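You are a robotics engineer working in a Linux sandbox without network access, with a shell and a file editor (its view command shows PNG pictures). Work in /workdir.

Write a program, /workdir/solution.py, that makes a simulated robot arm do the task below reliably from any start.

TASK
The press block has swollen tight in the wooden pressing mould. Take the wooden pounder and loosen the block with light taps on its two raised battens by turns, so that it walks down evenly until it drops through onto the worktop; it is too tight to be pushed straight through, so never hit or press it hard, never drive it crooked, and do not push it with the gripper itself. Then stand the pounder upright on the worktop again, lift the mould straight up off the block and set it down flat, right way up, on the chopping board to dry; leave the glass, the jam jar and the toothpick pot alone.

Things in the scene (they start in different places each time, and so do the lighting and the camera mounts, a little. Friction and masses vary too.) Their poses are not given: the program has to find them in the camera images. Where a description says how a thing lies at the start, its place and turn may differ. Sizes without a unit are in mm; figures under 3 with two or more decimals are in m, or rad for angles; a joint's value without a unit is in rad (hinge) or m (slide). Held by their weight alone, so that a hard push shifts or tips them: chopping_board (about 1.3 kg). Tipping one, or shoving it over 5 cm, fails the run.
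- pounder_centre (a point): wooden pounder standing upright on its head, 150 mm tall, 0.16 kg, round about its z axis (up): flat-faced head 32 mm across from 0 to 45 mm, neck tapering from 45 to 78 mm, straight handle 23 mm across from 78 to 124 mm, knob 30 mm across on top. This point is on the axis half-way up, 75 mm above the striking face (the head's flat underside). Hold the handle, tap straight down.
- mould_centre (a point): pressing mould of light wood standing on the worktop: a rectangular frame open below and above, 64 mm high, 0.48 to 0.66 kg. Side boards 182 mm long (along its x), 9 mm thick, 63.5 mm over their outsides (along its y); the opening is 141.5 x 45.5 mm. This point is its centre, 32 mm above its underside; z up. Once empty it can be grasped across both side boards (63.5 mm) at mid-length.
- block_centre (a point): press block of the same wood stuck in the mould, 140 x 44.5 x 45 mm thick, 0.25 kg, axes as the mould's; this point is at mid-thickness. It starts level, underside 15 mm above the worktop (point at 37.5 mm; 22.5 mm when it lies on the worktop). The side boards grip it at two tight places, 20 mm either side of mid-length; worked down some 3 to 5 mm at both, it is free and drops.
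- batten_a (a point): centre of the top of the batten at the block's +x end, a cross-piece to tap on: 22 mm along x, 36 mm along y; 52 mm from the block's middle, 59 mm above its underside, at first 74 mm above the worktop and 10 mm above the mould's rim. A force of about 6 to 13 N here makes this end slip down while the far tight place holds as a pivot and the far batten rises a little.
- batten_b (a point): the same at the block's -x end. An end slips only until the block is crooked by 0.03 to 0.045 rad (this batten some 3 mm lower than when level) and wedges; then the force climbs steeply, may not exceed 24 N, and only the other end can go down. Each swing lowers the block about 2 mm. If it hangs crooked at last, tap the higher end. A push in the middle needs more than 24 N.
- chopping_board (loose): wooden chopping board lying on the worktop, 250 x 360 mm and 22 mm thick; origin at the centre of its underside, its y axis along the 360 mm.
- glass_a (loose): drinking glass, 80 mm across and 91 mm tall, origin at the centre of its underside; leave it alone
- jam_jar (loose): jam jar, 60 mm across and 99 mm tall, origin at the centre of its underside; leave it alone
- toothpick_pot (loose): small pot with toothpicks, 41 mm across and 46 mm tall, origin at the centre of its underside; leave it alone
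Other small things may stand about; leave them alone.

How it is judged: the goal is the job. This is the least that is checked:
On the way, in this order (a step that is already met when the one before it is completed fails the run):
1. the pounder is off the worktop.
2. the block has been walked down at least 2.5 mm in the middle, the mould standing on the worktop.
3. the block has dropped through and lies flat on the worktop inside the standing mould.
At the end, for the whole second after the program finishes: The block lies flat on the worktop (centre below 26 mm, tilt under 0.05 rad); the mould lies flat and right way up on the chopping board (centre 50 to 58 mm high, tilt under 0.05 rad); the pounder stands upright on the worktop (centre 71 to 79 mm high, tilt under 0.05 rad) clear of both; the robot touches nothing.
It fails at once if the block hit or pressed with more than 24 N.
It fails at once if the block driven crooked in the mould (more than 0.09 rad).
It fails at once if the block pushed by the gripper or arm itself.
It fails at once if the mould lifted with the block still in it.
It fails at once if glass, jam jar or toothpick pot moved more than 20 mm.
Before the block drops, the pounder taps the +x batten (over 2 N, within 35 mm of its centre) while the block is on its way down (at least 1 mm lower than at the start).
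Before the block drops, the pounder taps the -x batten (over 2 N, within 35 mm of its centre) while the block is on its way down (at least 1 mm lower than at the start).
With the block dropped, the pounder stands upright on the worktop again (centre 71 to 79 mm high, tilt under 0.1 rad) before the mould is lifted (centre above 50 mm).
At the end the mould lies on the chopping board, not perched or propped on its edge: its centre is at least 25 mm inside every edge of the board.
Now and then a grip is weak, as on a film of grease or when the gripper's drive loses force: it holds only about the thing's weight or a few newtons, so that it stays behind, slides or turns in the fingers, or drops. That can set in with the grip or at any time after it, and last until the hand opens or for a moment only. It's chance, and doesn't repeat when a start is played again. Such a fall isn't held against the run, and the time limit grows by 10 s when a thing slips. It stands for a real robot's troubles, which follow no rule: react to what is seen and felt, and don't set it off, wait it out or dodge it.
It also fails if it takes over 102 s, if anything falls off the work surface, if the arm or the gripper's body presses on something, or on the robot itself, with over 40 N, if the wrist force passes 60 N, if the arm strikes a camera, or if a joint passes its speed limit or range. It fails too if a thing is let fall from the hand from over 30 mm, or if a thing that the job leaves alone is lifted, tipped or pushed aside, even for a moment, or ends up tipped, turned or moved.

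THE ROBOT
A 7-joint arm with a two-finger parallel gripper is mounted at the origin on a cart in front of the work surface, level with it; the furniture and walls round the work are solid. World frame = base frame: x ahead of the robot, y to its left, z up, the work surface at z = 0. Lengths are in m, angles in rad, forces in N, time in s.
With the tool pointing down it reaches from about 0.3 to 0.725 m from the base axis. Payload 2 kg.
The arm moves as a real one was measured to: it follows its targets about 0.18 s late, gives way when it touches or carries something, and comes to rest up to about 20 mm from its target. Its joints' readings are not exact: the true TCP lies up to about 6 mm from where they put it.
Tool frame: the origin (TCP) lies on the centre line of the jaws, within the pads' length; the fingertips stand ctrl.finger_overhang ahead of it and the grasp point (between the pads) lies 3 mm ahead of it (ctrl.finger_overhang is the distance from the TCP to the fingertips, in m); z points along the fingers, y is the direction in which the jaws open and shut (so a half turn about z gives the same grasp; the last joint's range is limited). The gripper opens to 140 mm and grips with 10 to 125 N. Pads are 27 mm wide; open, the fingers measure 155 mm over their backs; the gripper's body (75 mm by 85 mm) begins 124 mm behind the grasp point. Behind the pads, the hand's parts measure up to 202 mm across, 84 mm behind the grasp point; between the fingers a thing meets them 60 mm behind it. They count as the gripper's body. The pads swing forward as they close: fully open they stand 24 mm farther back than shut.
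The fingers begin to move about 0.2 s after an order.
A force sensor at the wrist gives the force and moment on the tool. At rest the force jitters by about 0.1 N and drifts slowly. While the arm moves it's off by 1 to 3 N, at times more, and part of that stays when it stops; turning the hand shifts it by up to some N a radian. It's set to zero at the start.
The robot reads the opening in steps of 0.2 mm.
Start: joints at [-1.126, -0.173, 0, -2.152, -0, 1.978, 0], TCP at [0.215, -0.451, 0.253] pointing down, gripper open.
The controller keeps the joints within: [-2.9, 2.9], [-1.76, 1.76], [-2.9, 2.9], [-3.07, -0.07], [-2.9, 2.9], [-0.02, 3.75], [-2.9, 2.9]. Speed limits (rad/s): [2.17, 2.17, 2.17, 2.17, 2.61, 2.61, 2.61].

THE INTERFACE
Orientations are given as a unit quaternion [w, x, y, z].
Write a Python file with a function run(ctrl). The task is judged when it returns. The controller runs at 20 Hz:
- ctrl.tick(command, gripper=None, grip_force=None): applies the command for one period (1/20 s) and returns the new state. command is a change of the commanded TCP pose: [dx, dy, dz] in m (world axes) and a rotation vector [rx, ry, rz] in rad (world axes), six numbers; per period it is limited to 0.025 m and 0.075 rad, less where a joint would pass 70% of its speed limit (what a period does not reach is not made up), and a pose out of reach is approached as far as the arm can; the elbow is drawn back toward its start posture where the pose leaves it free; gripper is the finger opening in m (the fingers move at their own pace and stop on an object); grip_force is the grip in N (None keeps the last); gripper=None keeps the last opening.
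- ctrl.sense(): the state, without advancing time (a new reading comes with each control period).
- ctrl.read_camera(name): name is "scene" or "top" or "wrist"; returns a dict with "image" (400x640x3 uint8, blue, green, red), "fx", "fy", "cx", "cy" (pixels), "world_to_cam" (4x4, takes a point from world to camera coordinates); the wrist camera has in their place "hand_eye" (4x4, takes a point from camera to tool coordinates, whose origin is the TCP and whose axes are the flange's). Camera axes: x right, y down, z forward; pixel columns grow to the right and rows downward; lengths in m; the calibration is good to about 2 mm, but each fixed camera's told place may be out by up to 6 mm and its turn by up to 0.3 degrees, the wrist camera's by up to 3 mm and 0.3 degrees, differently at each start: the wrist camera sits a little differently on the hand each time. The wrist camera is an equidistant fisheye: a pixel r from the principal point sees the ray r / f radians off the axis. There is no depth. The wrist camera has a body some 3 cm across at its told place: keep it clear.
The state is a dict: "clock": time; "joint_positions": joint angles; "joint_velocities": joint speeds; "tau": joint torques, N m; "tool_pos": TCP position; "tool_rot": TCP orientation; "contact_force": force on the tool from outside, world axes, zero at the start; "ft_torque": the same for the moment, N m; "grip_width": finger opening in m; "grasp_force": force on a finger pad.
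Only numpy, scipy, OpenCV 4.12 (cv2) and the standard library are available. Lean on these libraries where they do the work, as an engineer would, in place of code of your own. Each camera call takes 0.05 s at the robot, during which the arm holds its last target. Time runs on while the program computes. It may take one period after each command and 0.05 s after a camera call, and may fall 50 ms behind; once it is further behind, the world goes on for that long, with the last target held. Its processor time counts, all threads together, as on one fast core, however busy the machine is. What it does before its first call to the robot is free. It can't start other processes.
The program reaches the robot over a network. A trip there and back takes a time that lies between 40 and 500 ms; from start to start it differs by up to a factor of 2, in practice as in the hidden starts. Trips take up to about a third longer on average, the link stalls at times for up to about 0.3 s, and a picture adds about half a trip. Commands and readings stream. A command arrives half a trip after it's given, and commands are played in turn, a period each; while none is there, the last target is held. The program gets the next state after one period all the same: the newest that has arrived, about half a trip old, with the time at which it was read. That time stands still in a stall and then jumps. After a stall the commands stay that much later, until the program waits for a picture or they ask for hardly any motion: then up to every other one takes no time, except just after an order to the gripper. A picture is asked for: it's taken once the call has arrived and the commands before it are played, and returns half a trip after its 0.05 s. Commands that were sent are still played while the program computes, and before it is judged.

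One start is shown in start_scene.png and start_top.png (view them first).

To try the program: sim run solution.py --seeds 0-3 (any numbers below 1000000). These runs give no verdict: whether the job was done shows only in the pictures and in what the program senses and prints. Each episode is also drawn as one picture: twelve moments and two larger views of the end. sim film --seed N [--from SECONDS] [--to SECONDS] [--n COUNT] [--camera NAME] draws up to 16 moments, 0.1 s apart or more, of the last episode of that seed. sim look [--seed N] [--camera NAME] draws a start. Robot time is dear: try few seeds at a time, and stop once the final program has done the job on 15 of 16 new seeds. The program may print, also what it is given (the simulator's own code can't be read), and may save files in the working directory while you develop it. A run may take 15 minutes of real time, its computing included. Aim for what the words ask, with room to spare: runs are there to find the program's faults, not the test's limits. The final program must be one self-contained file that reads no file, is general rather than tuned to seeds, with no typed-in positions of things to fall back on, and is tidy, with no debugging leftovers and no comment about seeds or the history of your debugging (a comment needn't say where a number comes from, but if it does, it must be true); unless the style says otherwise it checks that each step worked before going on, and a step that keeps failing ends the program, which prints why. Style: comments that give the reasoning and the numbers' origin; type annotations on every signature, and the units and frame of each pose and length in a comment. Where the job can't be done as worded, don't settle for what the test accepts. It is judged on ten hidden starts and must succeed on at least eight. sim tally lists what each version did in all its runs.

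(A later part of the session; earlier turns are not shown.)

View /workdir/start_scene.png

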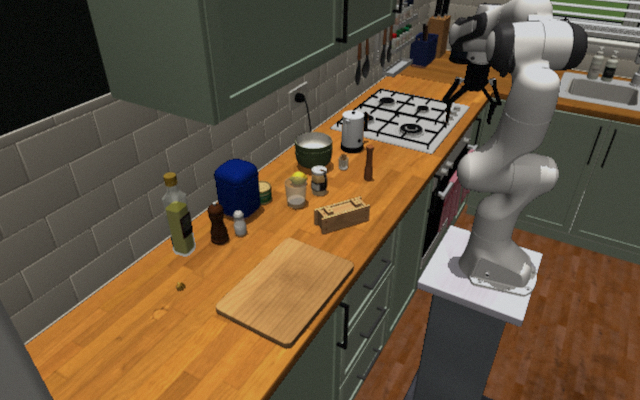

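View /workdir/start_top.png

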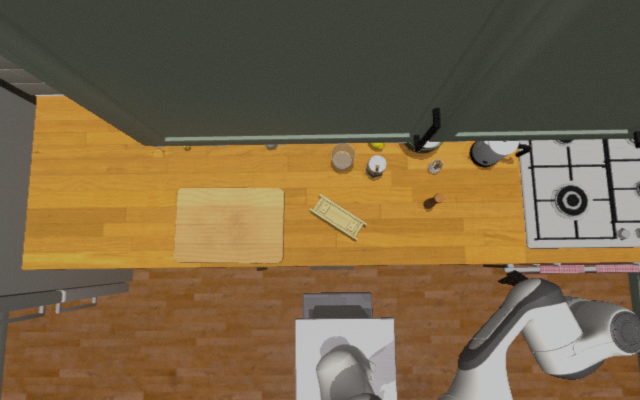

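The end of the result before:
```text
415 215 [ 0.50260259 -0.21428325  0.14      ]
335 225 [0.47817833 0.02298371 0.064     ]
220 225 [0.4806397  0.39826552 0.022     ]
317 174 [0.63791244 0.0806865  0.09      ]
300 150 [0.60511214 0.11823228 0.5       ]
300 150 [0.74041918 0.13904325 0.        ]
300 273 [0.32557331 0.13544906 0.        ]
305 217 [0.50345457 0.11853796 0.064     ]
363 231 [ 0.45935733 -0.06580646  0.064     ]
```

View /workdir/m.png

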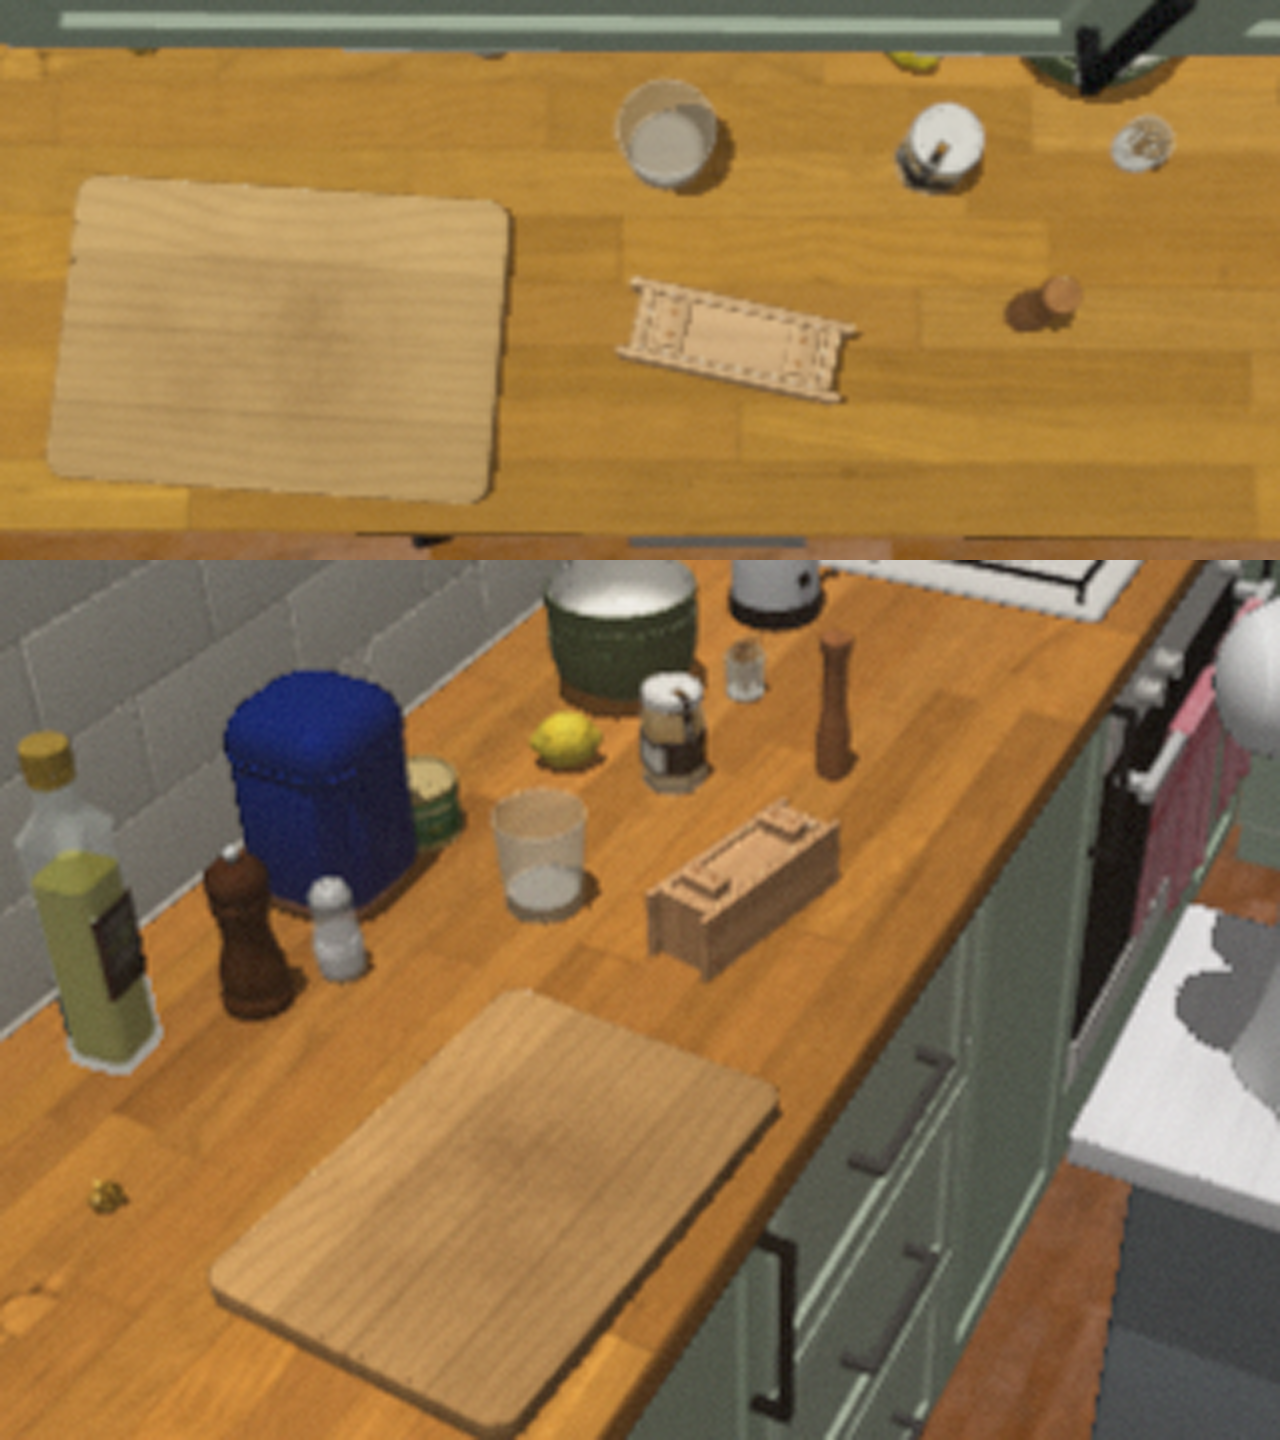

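```bash
cd /workdir; python3 -c "
import cv2,numpy as np,pickle
D=pickle.load(open('d/p0.pkl','rb'))
cv2.imwrite('m.png',cv2.resize(np.vstack([D['top']['image'],D['scene']['image']]),None,fx=2,fy=2))
"
```

View /workdir/m.png

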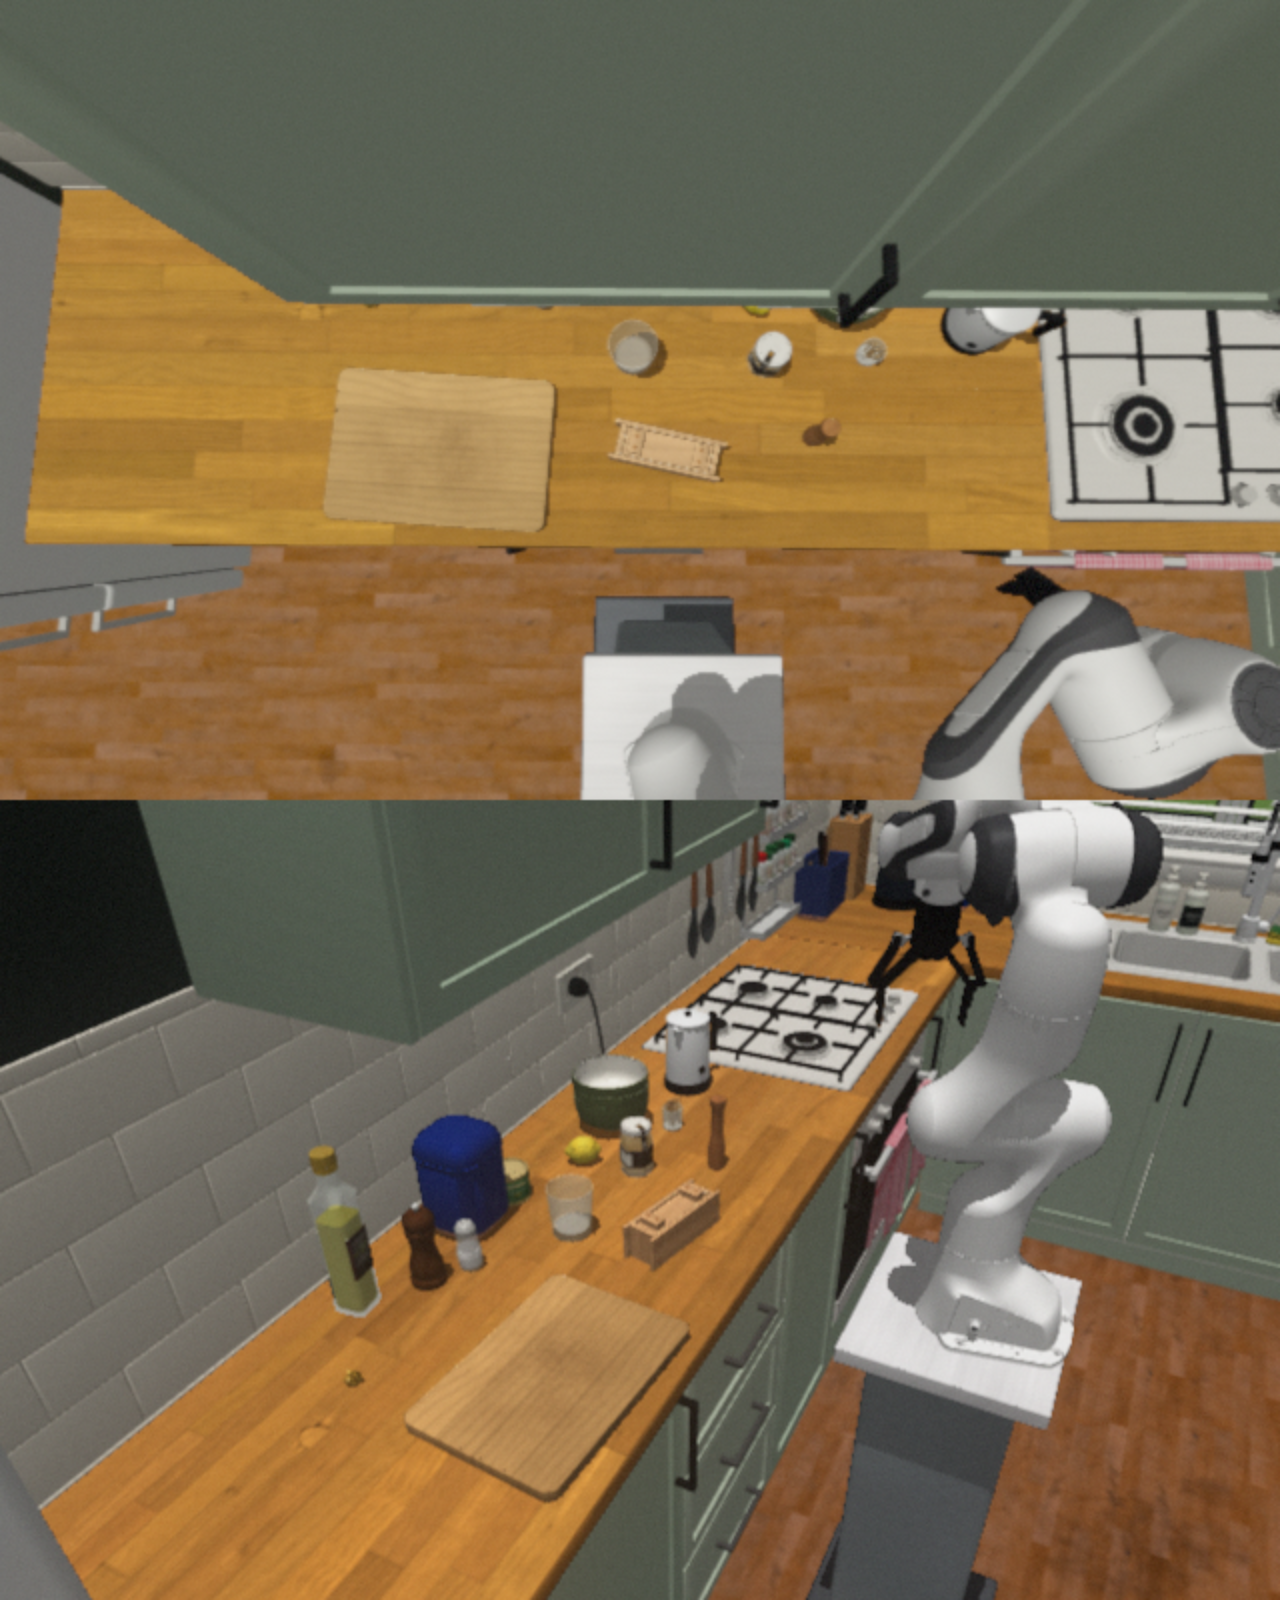

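```bash
cd /workdir; python3 -c "
import cv2,numpy as np,pickle
D=pickle.load(open('d/p0.pkl','rb'))
def P(c): return np.array([[c['fx'],0,c['cx']],[0,c['fy'],c['cy']],[0,0,1]])@c['world_to_cam'][:3]
for a,b in [((286,300),(415,242)),((843,322),(668,66)),((830,429),(718,302))]:
  X=cv2.triangulatePoints(P(D['top']),P(D['scene']),np.array(a)/2.,np.array(b)/2.);print((X[:3]/X[3]).T)
"
```

```text
[[0.59000406 0.44717013 0.51633271]]
[[ 0.55892222 -0.13247931  0.56250435]]
[[ 0.50000496 -0.21950107  0.12729464]]
```

```bash
cd /workdir; cat > kin.py <<'E'
import numpy as np
from scipy.spatial.transform import Rotation as R
DH=[(0,.333,0),(0,0,-np.pi/2),(0,.316,np.pi/2),(.0825,0,np.pi/2),(-.0825,.384,-np.pi/2),(0,0,np.pi/2),(.088,0,np.pi/2)]
def frames(q):
    T=np.eye(4);F=[]
    for (a,d,al),t in zip(DH,q):
        c,s,ca,sa=np.cos(t),np.sin(t),np.cos(al),np.sin(al)
        T=T@np.array([[c,-s,0,a],[s*ca,c*ca,-sa,-sa*d],[s*sa,c*sa,ca,ca*d],[0,0,0,1]]);F.append(T)
    return F
L=0.107+.2115
def fk(q):
    F=frames(q);T=F[-1];p=T[:3,3]+T[:3,2]*L
    J=np.array([np.r_[np.cross(f[:3,2],p-f[:3,3]),f[:3,2]] for f in F]).T
    return p,T[:3,:3],J,F
q0=np.array([-1.126,-.173,0,-2.152,0,1.978,0])
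def ori(yaw,lean): return (R.from_euler('z',yaw)*R.from_euler('y',-lean)*R.from_euler('x',np.pi)).as_matrix()
def ik(p,Rm,q):
    q=q.copy()
    for i in range(600):
        a,b,J,F=fk(q);e=np.r_[p-a,R.from_matrix(Rm@b.T).as_rotvec()]
        e*=min(1,.03/np.linalg.norm(e)+1e-9);Ji=np.linalg.pinv(J)
        q+=Ji@e+(np.eye(7)-Ji@J)@(q0-q)*.02
    return q
if __name__=='__main__':
    np.set_printoptions(precision=2,suppress=True,linewidth=150)
    p,r,J,F=fk([-1.126 , -0.1745,  0.    , -2.1558,  0.    ,  1.9784,  0.    ]);print(p*1000,R.from_matrix(r).as_quat())
    for yaw in (-80,-60,60,75):
        q=q0
        for P in [(.42,-.22,.1),(.55,-.3,.1),(.55,-.2,.19),(.43,-.03,.175),(.43,.08,.175),(.56,.0,.19)]:
            q=ik(np.array(P),ori(np.radians(yaw),np.radians(36)),q);p,r,J,F=fk(q)
            print(yaw,P,q,'w',F[5][:3,3],'top',F[6][:3,3]-.08*F[6][:3,2],'el',F[3][:3,3])
E
python3 kin.py
cat > probe1.py <<'E'
import numpy as np, pickle, time
def run(ctrl):
    D={n:ctrl.read_camera(n) for n in ("scene","top","wrist")}
    D['s']=ctrl.sense()
    pickle.dump(D,open('d/st_%d.pkl'%int(D['top']['fx']*1e4),'wb'))
    print(int(D['top']['fx']*1e4),D['s']['clock'])
E
sim run probe1.py --seeds 0-15 | grep -v -e peaks -e printed | paste - -
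```

```text
[ 214.48 -449.98  262.17] [ 0.85 -0.53 -0.   -0.  ]
-80 (0.42, -0.22, 0.1) [-1.59 -0.72  1.54 -2.75  0.34  2.84  1.07] w [ 0.31 -0.02  0.33] top [0.38 0.01 0.42] el [0.09 0.2  0.57]
-80 (0.55, -0.3, 0.1) [-2.13 -0.99  1.83 -2.23  0.78  2.66  0.68] w [ 0.45 -0.07  0.32] top [ 0.51 -0.07  0.42] el [0.22 0.19 0.49]
-80 (0.55, -0.2, 0.19) [-1.77 -0.86  1.56 -2.28  0.42  2.46  0.99] w [0.44 0.01 0.42] top [0.51 0.03 0.51] el [0.13 0.22 0.54]
-80 (0.43, -0.03, 0.175) [-1.02 -0.87  1.31 -2.59  0.27  2.28  1.39] w [0.31 0.15 0.42] top [0.39 0.2  0.5 ] el [-0.05  0.24  0.55]
-80 (0.43, 0.08, 0.175) [-0.99 -0.98  1.44 -2.4   0.39  2.06  1.48] w [0.31 0.26 0.43] top [0.39 0.31 0.5 ] el [-0.07  0.26  0.52]
-80 (0.56, 0.0, 0.19) [-1.5  -1.04  1.57 -2.11  0.49  2.12  1.24] w [0.44 0.19 0.43] top [0.52 0.23 0.51] el [0.06 0.28 0.49]
-60 (0.42, -0.22, 0.1) [-1.51 -0.51  1.38 -2.92  0.2   3.19  0.79] w [ 0.25 -0.05  0.32] top [ 0.3  -0.02  0.42] el [0.07 0.15 0.62]
-60 (0.55, -0.3, 0.1) [-2.29 -0.58  2.   -2.42  0.54  3.09  0.41] w [ 0.39 -0.1   0.31] top [ 0.43 -0.1   0.42] el [0.19 0.1  0.58]
-60 (0.55, -0.2, 0.19) [-1.61 -0.56  1.43 -2.49  0.16  2.8   0.82] w [ 0.38 -0.03  0.41] top [0.43 0.   0.51] el [0.09 0.16 0.61]
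-60 (0.43, -0.03, 0.175) [-0.77 -0.81  1.12 -2.8   0.2   2.56  1.15] w [0.25 0.12 0.41] top [0.31 0.17 0.5 ] el [-0.1   0.2   0.58]
-60 (0.43, 0.08, 0.175) [-0.73 -0.87  1.3  -2.63  0.29  2.35  1.3 ] w [0.25 0.22 0.42] top [0.31 0.28 0.5 ] el [-0.12  0.21  0.55]
-60 (0.56, 0.0, 0.19) [-1.32 -0.82  1.5  -2.36  0.36  2.48  1.03] w [0.38 0.16 0.42] top [0.44 0.2  0.51] el [0.02 0.24 0.55]
60 (0.42, -0.22, 0.1) [-1.09  0.12  0.29 -2.34  0.69  2.14 -2.32] w [ 0.29 -0.31  0.39] top [ 0.3  -0.42  0.42] el [ 0.07 -0.09  0.64]
60 (0.55, -0.3, 0.1) [-1.35  0.6   0.69 -1.81  0.29  2.14 -1.95] w [ 0.4  -0.4   0.38] top [ 0.43 -0.5   0.42] el [ 0.1  -0.21  0.56]
60 (0.55, -0.2, 0.19) [-1.05  0.21  0.45 -2.01  0.61  2.05 -1.99] w [ 0.4  -0.3   0.47] top [ 0.43 -0.4   0.51] el [ 0.1  -0.1   0.63]
60 (0.43, -0.03, 0.175) [-0.48 -0.34  0.06 -2.66  0.84  2.2  -2.02] w [ 0.28 -0.13  0.46] top [ 0.31 -0.23  0.5 ] el [-0.02  0.02  0.66]
60 (0.43, 0.08, 0.175) [-0.26 -0.44  0.16 -2.77  0.99  2.35 -1.87] w [ 0.27 -0.02  0.45] top [ 0.31 -0.12  0.5 ] el [-0.06  0.03  0.65]
60 (0.56, 0.0, 0.19) [-0.66 -0.04  0.41 -2.32  0.85  2.27 -1.87] w [ 0.4  -0.1   0.46] top [ 0.44 -0.2   0.51] el [ 0.07 -0.01  0.65]
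75 (0.42, -0.22, 0.1) [-1.2   0.24  0.43 -2.19  0.5   2.02 -2.38] w [ 0.33 -0.34  0.4 ] top [ 0.36 -0.45  0.42] el [ 0.08 -0.12  0.62]
75 (0.55, -0.3, 0.1) [-1.26  0.73  0.66 -1.58  0.16  1.91 -2.06] w [ 0.44 -0.43  0.38] top [ 0.49 -0.53  0.42] el [ 0.13 -0.23  0.52]
75 (0.55, -0.2, 0.19) [-1.15  0.37  0.59 -1.82  0.42  1.89 -2.06] w [ 0.44 -0.33  0.47] top [ 0.49 -0.43  0.51] el [ 0.11 -0.14  0.6 ]
75 (0.43, -0.03, 0.175) [-0.59 -0.21  0.14 -2.51  0.74  2.04 -2.19] w [ 0.32 -0.15  0.46] top [ 0.37 -0.26  0.5 ] el [0.02 0.   0.66]
75 (0.43, 0.08, 0.175) [-0.37 -0.32  0.2  -2.63  0.88  2.17 -2.06] w [ 0.31 -0.05  0.46] top [ 0.37 -0.15  0.5 ] el [-0.01  0.02  0.66]
75 (0.56, 0.0, 0.19) [-0.79  0.09  0.51 -2.16  0.69  2.1  -1.99] w [ 0.44 -0.13  0.47] top [ 0.5  -0.23  0.51] el [ 0.1  -0.04  0.64]
seed 0: ran (1.91 s)	    4130054 0.5667
seed 1: ran (2.05 s)	    4130054 0.6833
seed 2: ran (1.92 s)	    4130054 0.575
seed 3: ran (1.92 s)	    4130054 0.575
seed 4: ran (2.07 s)	    4130054 0.7083
seed 5: ran (2.14 s)	    4130054 0.775
seed 6: ran (2.12 s)	    4130054 0.7417
seed 7: ran (2.08 s)	    4130054 0.7167
seed 8: ran (2.18 s)	    4130054 0.8167
seed 9: ran (1.78 s)	    4130054 0.4417
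seed 10: ran (2.11 s)	    4130054 0.7167
seed 11: ran (2.17 s)	    4130054 0.8
seed 12: ran (1.91 s)	    4130054 0.5667
seed 13: ran (2.16 s)	    4130054 0.8
seed 14: ran (2.01 s)	    4130054 0.6583
seed 15: ran (1.88 s)	    4130054 0.5417
16 run
```

```bash
cd /workdir; rm d/st_*; sed -i 's/^L=.*/L=0.107+.2219/' kin.py
cat > probe1.py <<'E'
import numpy as np, pickle, time
def run(ctrl):
    D={n:ctrl.read_camera(n) for n in ("scene","top","wrist")}
    D['s']=ctrl.sense()
    k=int(D['top']['image'].sum())
    pickle.dump(D,open('d/st_%d.pkl'%k,'wb'))
    print('KEY',k)
E
sim run probe1.py --seeds 0-15 | grep KEY | awk '{system("mv d/st_"$2".pkl d/s"NR-1".pkl")}'; ls d
cat > probe2.py <<'E'
import numpy as np, pickle
from scipy.spatial.transform import Rotation as R
def ori(yaw,lean): return R.from_euler('z',yaw)*R.from_euler('y',-lean)*R.from_euler('x',np.pi)
def run(ctrl):
    np.set_printoptions(precision=4,suppress=True)
    s=ctrl.sense(); C={'p':s['tool_pos'].copy(),'r':R.from_quat(s['tool_rot'],scalar_first=True)}
    log=[];pics=[]
    def tick(dp=np.zeros(3),dr=np.zeros(3),**k):
        s=ctrl.tick(np.r_[dp,dr],**k);C['p']=C['p']+dp;C['r']=R.from_rotvec(dr)*C['r']
        log.append(dict(s,cp=C['p'].copy(),cr=C['r'].as_quat()));return s
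    def move(p,r,T,**k):
        n=int(T*20);dp=np.array(p)-C['p'];dr=(r*C['r'].inv()).as_rotvec()
        u=np.diff((1-np.cos(np.linspace(0,np.pi,n+1)))/2)
        for x in u: tick(dp*x,dr*x,**k)
    def wait(T,**k):
        for i in range(int(T*20)): s=tick(**k)
        return s
    def rep(n):
        s=ctrl.sense();print(n,round(s['clock'],2),'err',(s['tool_pos']-C['p'])*1e3,(R.from_quat(s['tool_rot'],scalar_first=True)*C['r'].inv()).as_rotvec(),s['contact_force'],s['grip_width'],s['grasp_force']);return s
    def pic(n,cam='wrist'):
        c=ctrl.read_camera(cam);s=wait(.1);pics.append((n,c,s))
    def goto(p,r,T,**k):
        move(p,r,T,**k);wait(.8);s=rep('a')
        for i in range(2):
            move(C['p']+p-s['tool_pos'],r*R.from_quat(s['tool_rot'],scalar_first=True).inv()*C['r'],.3);wait(.7);s=rep('b')
    G=ori(np.radians(65),np.radians(36));ax=G.apply([0,0,1])
    P=np.array([.502,-.216,.098]);M=np.array([.48,.025,0])
    goto(M+[-.02,-.03,.20],G,4,gripper=.08);pic('mould')
    goto(P-ax*.11,G,1.5);pic('pre')
    goto(P-ax*.003,G,1.5);pic('at')
    wait(1.5,gripper=0,grip_force=60);rep('grip');pic('grip');pic('grip','scene')
    p0=C['p'].copy();r0=C['r']
    move(p0+[0,0,.03],r0,1);wait(1);rep('lift');pic('lift')
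    for i in range(300):
        s=tick(np.array([0,0,-.0004]))
        if s['contact_force'][2]>18:break
    wait(1);rep('press')
    for i in range(300):
        s=tick(np.array([0,0,.0004]))
        if C['p'][2]>p0[2]+.02:break
    wait(1);rep('up')
    goto(M+[-.0,-.05,.19],G,2) if 0 else None
    move(C['p']+[0,0,.07],C['r'],1)
    goto(M+[-.012,-.05,.195],G,2);pic('over');pic('over','scene');pic('over','top')
    pickle.dump((log,pics),open('d/p2.pkl','wb'))
E
sim run probe2.py --seeds 0
```

```text
p0.pkl
s0.pkl
s1.pkl
s10.pkl
s11.pkl
s12.pkl
s13.pkl
s14.pkl
s15.pkl
s2.pkl
s3.pkl
s4.pkl
s5.pkl
s6.pkl
s7.pkl
s8.pkl
s9.pkl
seed 0: ran (47.49 s)
  peaks (forces smoothed over 0.04 s; joint_speed as a share of its limit): {'wrist_N': 22.84, 'joint_speed': 0.3}
  printed:
    a 4.76 err [-9.6546 -0.8332 -3.6373] [-0.0068  0.0186 -0.0107] [-4.0137 -5.0124 -2.1256] 0.07995 0.0
    b 5.76 err [-9.6518 -0.9675 -3.7809] [-0.0078  0.0187 -0.0108] [-3.9489 -5.0812 -2.0934] 0.07995 0.0
    b 6.75 err [-9.5306 -1.1019 -3.8086] [-0.0084  0.0183 -0.0112] [-3.9014 -4.9278 -1.9188] 0.07995 0.0
    a 9.38 err [ 0.9883  4.0159 -3.4178] [ 0.0065 -0.0055 -0.0182] [-3.9182 -4.9826 -1.8856] 0.07995 0.0
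    b 10.38 err [ 0.4532  3.9275 -2.7036] [ 0.0019 -0.0129 -0.0116] [-4.0149 -5.0757 -2.0098] 0.07995 0.0
    b 11.38 err [-0.7652  4.6898 -2.6529] [ 0.0019 -0.0215  0.0031] [-4.1253 -5.1226 -2.0672] 0.07995 0.0
    a 14.01 err [-5.1186 -0.0145 -0.4279] [0.0058 0.0203 0.0068] [-4.3215 -4.8718 -1.7494] 0.07995 0.0
    b 15.03 err [-3.6386  0.2433 -1.2544] [0.0066 0.0279 0.001 ] [-4.1268 -5.1195 -2.0813] 0.07995 0.0
    b 16.03 err [-3.0504  0.0222 -2.2807] [0.0076 0.0281 0.0015] [-3.8373 -5.0155 -1.9823] 0.07995 0.0
    grip 17.84 err [-2.7119 -0.0946 -1.9316] [0.0085 0.0261 0.    ] [-3.9453 -5.1725 -2.1733] 0.020705 56.63734617346563
    lift 20.43 err [  1.0656  -3.0419 -11.2427] [-0.009   0.0031  0.0048] [-3.7408 -5.0055 -3.547 ] 0.020705 56.681775418105644
    press 30.58 err [-5.4017 -0.4769 38.2287] [ 0.0215  0.0147 -0.0112] [-10.3642  -6.179   19.7529] 0.020705 57.2878844817626
    up 39.24 err [  0.2928  -0.9017 -10.7334] [ 0.0033 -0.0025 -0.004 ] [-3.7456 -4.9236 -3.6719] 0.020705 58.14456794434136
    a 43.03 err [-2.0851 -1.5866 -7.3351] [0.0069 0.0081 0.0275] [-3.9164 -5.0167 -3.2402] 0.020705 58.13880904461712
    b 44.02 err [-0.8175 -0.7872 -7.1057] [0.0098 0.0061 0.0247] [-3.8315 -4.9886 -3.6002] 0.020705 58.14683049400173
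    b 45.04 err [ 1.5332  1.0134 -6.0738] [ 0.0196 -0.0004  0.0184] [-3.9233 -5.0434 -3.8089] 0.020705 58.13992361114515
seed 0 drawn, picture: /workdir/pics/film_34_0.png
1 run
```

```bash
cd /workdir; cat > plot.py <<'E'
import cv2,numpy as np
def plot(t,series,fn,W=1500,H=230):
    out=[]
    for name,ys in series:
        im=np.full((H,W,3),255,np.uint8);ys=np.atleast_2d(ys);lo,hi=ys.min(),ys.max()+1e-9
        for k in range(int(t[0]),int(t[-1])+1):
            x=int((k-t[0])/(t[-1]-t[0])*(W-1));cv2.line(im,(x,0),(x,H),(225,)*3)
            if k%2==0: cv2.putText(im,str(k),(x,H-3),0,.35,(0,0,0))
        for v in np.linspace(lo,hi,6):
            y=int(H-12-(v-lo)/(hi-lo)*(H-24));cv2.line(im,(0,y),(W,y),(225,)*3);cv2.putText(im,'%.1f'%v,(0,y),0,.35,(0,0,0))
        for y,c in zip(ys,[(0,0,220),(0,150,0),(220,0,0),(0,0,0)]):
            cv2.polylines(im,[np.c_[(t-t[0])/(t[-1]-t[0])*(W-1),H-12-(y-lo)/(hi-lo)*(H-24)].astype(np.int32)],False,c)
        cv2.putText(im,name,(60,14),0,.5,(0,0,0));out.append(im)
    cv2.imwrite(fn,np.vstack(out))
E
python3 -c "
import cv2,numpy as np,pickle
from plot import plot
log,pics=pickle.load(open('d/p2.pkl','rb'))
I=[c['image'] for n,c,s in pics];print([n for n,c,s in pics]);I.append(I[0]*0)
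cv2.imwrite('m.png',np.vstack([np.hstack(I[i:i+2]) for i in range(0,10,2)]))
g=lambda k:np.array([s[k] for s in log])
t=g('clock');plot(t,[('err',(g('tool_pos')-g('cp')).T*1e3),('F',g('contact_force').T),('z',np.clip(np.array([g('cp')[:,2],g('tool_pos')[:,2]])*1e3,0,140)),('M',g('ft_torque').T),('w',g('grip_width')*1e3)],'p.png')
"
```

View /workdir/m.png

View /workdir/p.png

```text
['mould', 'pre', 'at', 'grip', 'grip', 'lift', 'over', 'over', 'over']
```

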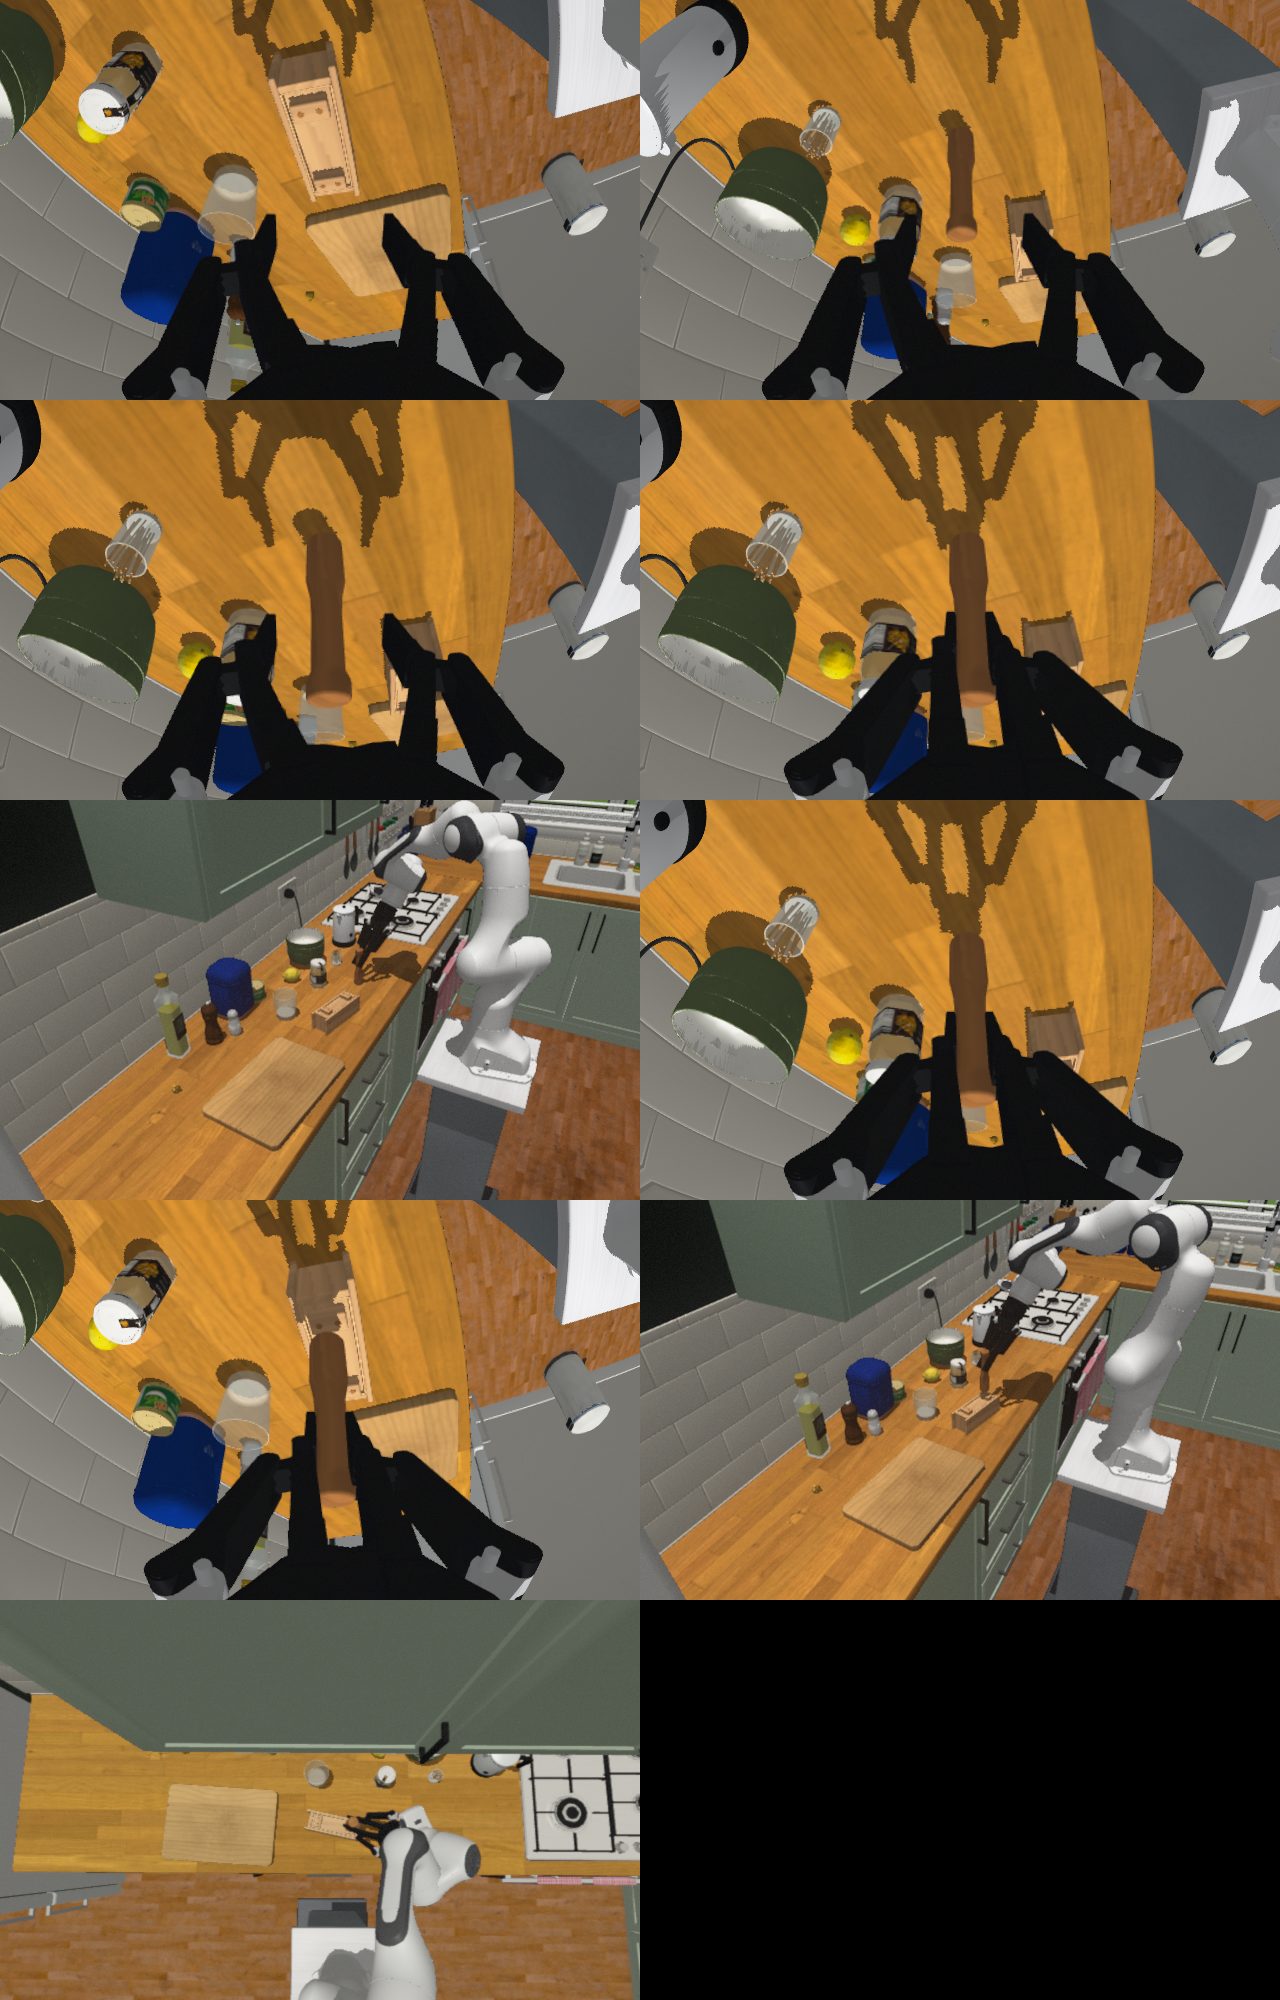

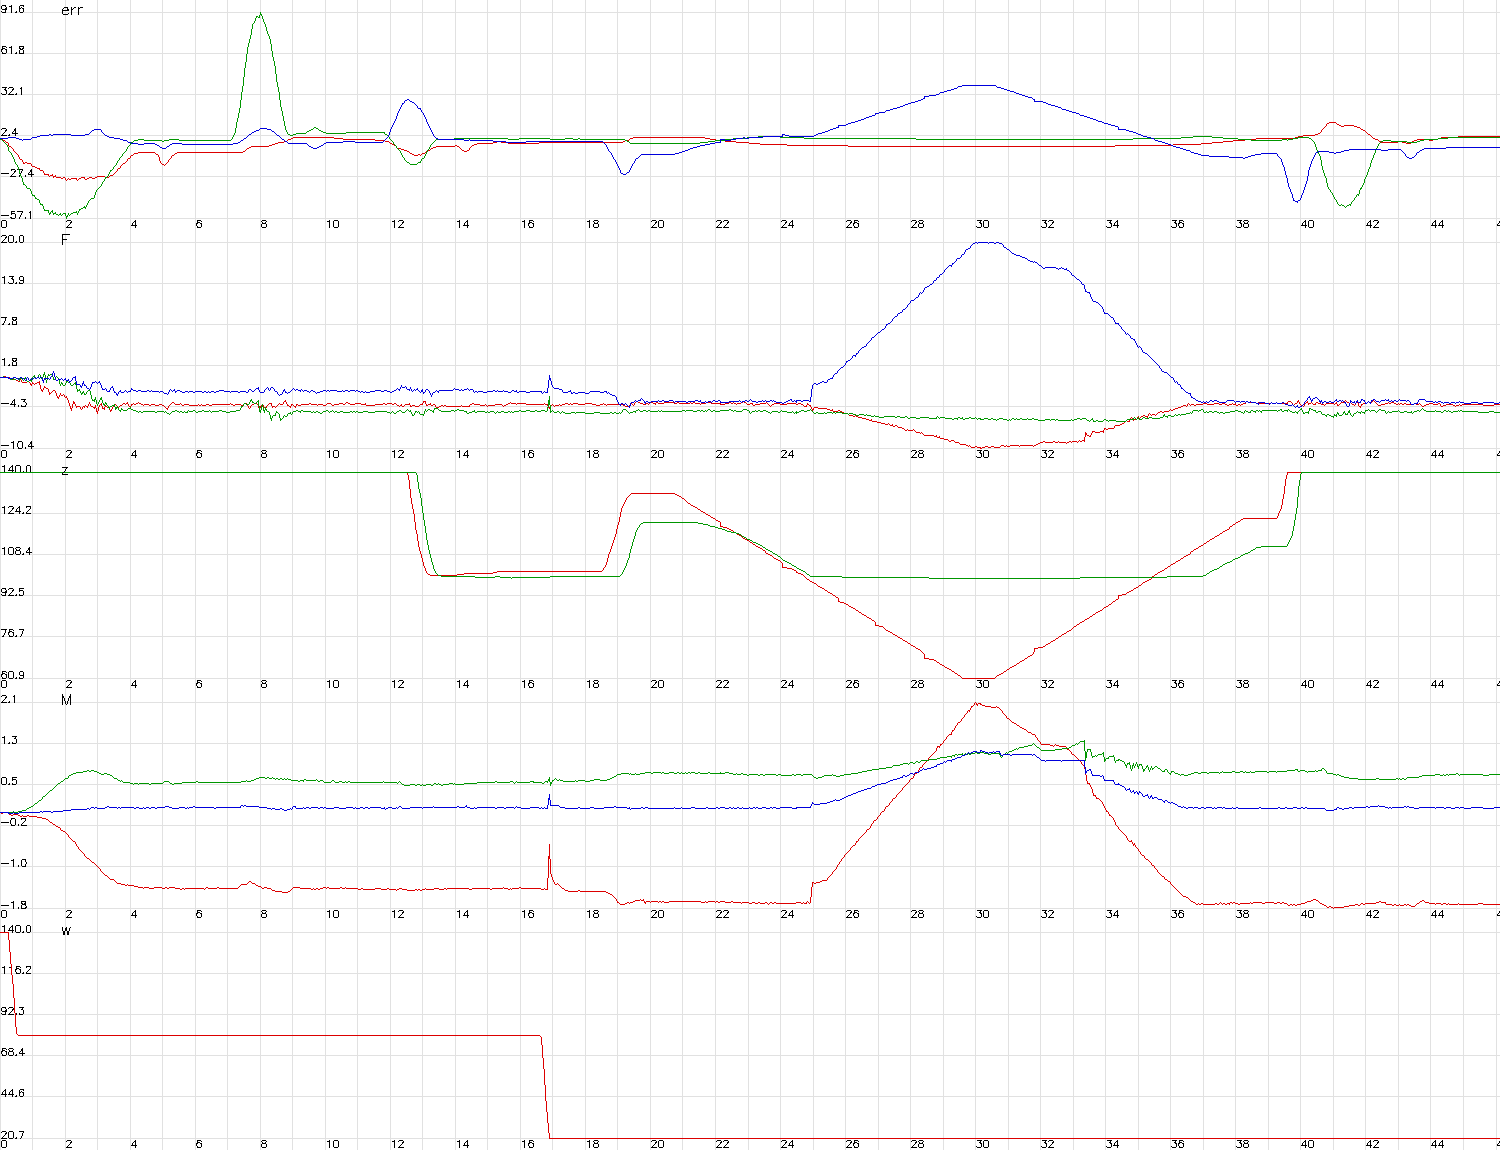

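```bash
cd /workdir; python3 -c "
import cv2,numpy as np,pickle
def ch(im):
    f=np.log(cv2.GaussianBlur(im.astype(np.float32),(0,0),.7)+3)
    a=f[...,0]-f[...,2];b=f[...,1]-f[...,2]
    g=lambda x:cv2.cvtColor(np.clip(x,0,255).astype(np.uint8),8)
    return np.hstack([im,g((a+1.7)*180),g((b+.8)*350)])
rows=[]
for i in range(6,14):
    D=pickle.load(open(f'd/s{i}.pkl','rb'))
    rows.append(np.hstack([ch(D['top']['image'][130:290,140:470]),ch(D['scene']['image'][130:290,230:430])]))
cv2.imwrite('m.png',np.vstack(rows))
log,pics=pickle.load(open('d/p2.pkl','rb'))
cv2.imwrite('p.png',np.vstack([cv2.resize(ch(pics[k][1]['image'][y:y+h,250:390]),None,fx=3.5,fy=3.5,interpolation=cv2.INTER_CUBIC) for k,y,h in((0,30,190),(2,100,220))]))
"
```

View /workdir/m.png

View /workdir/p.png

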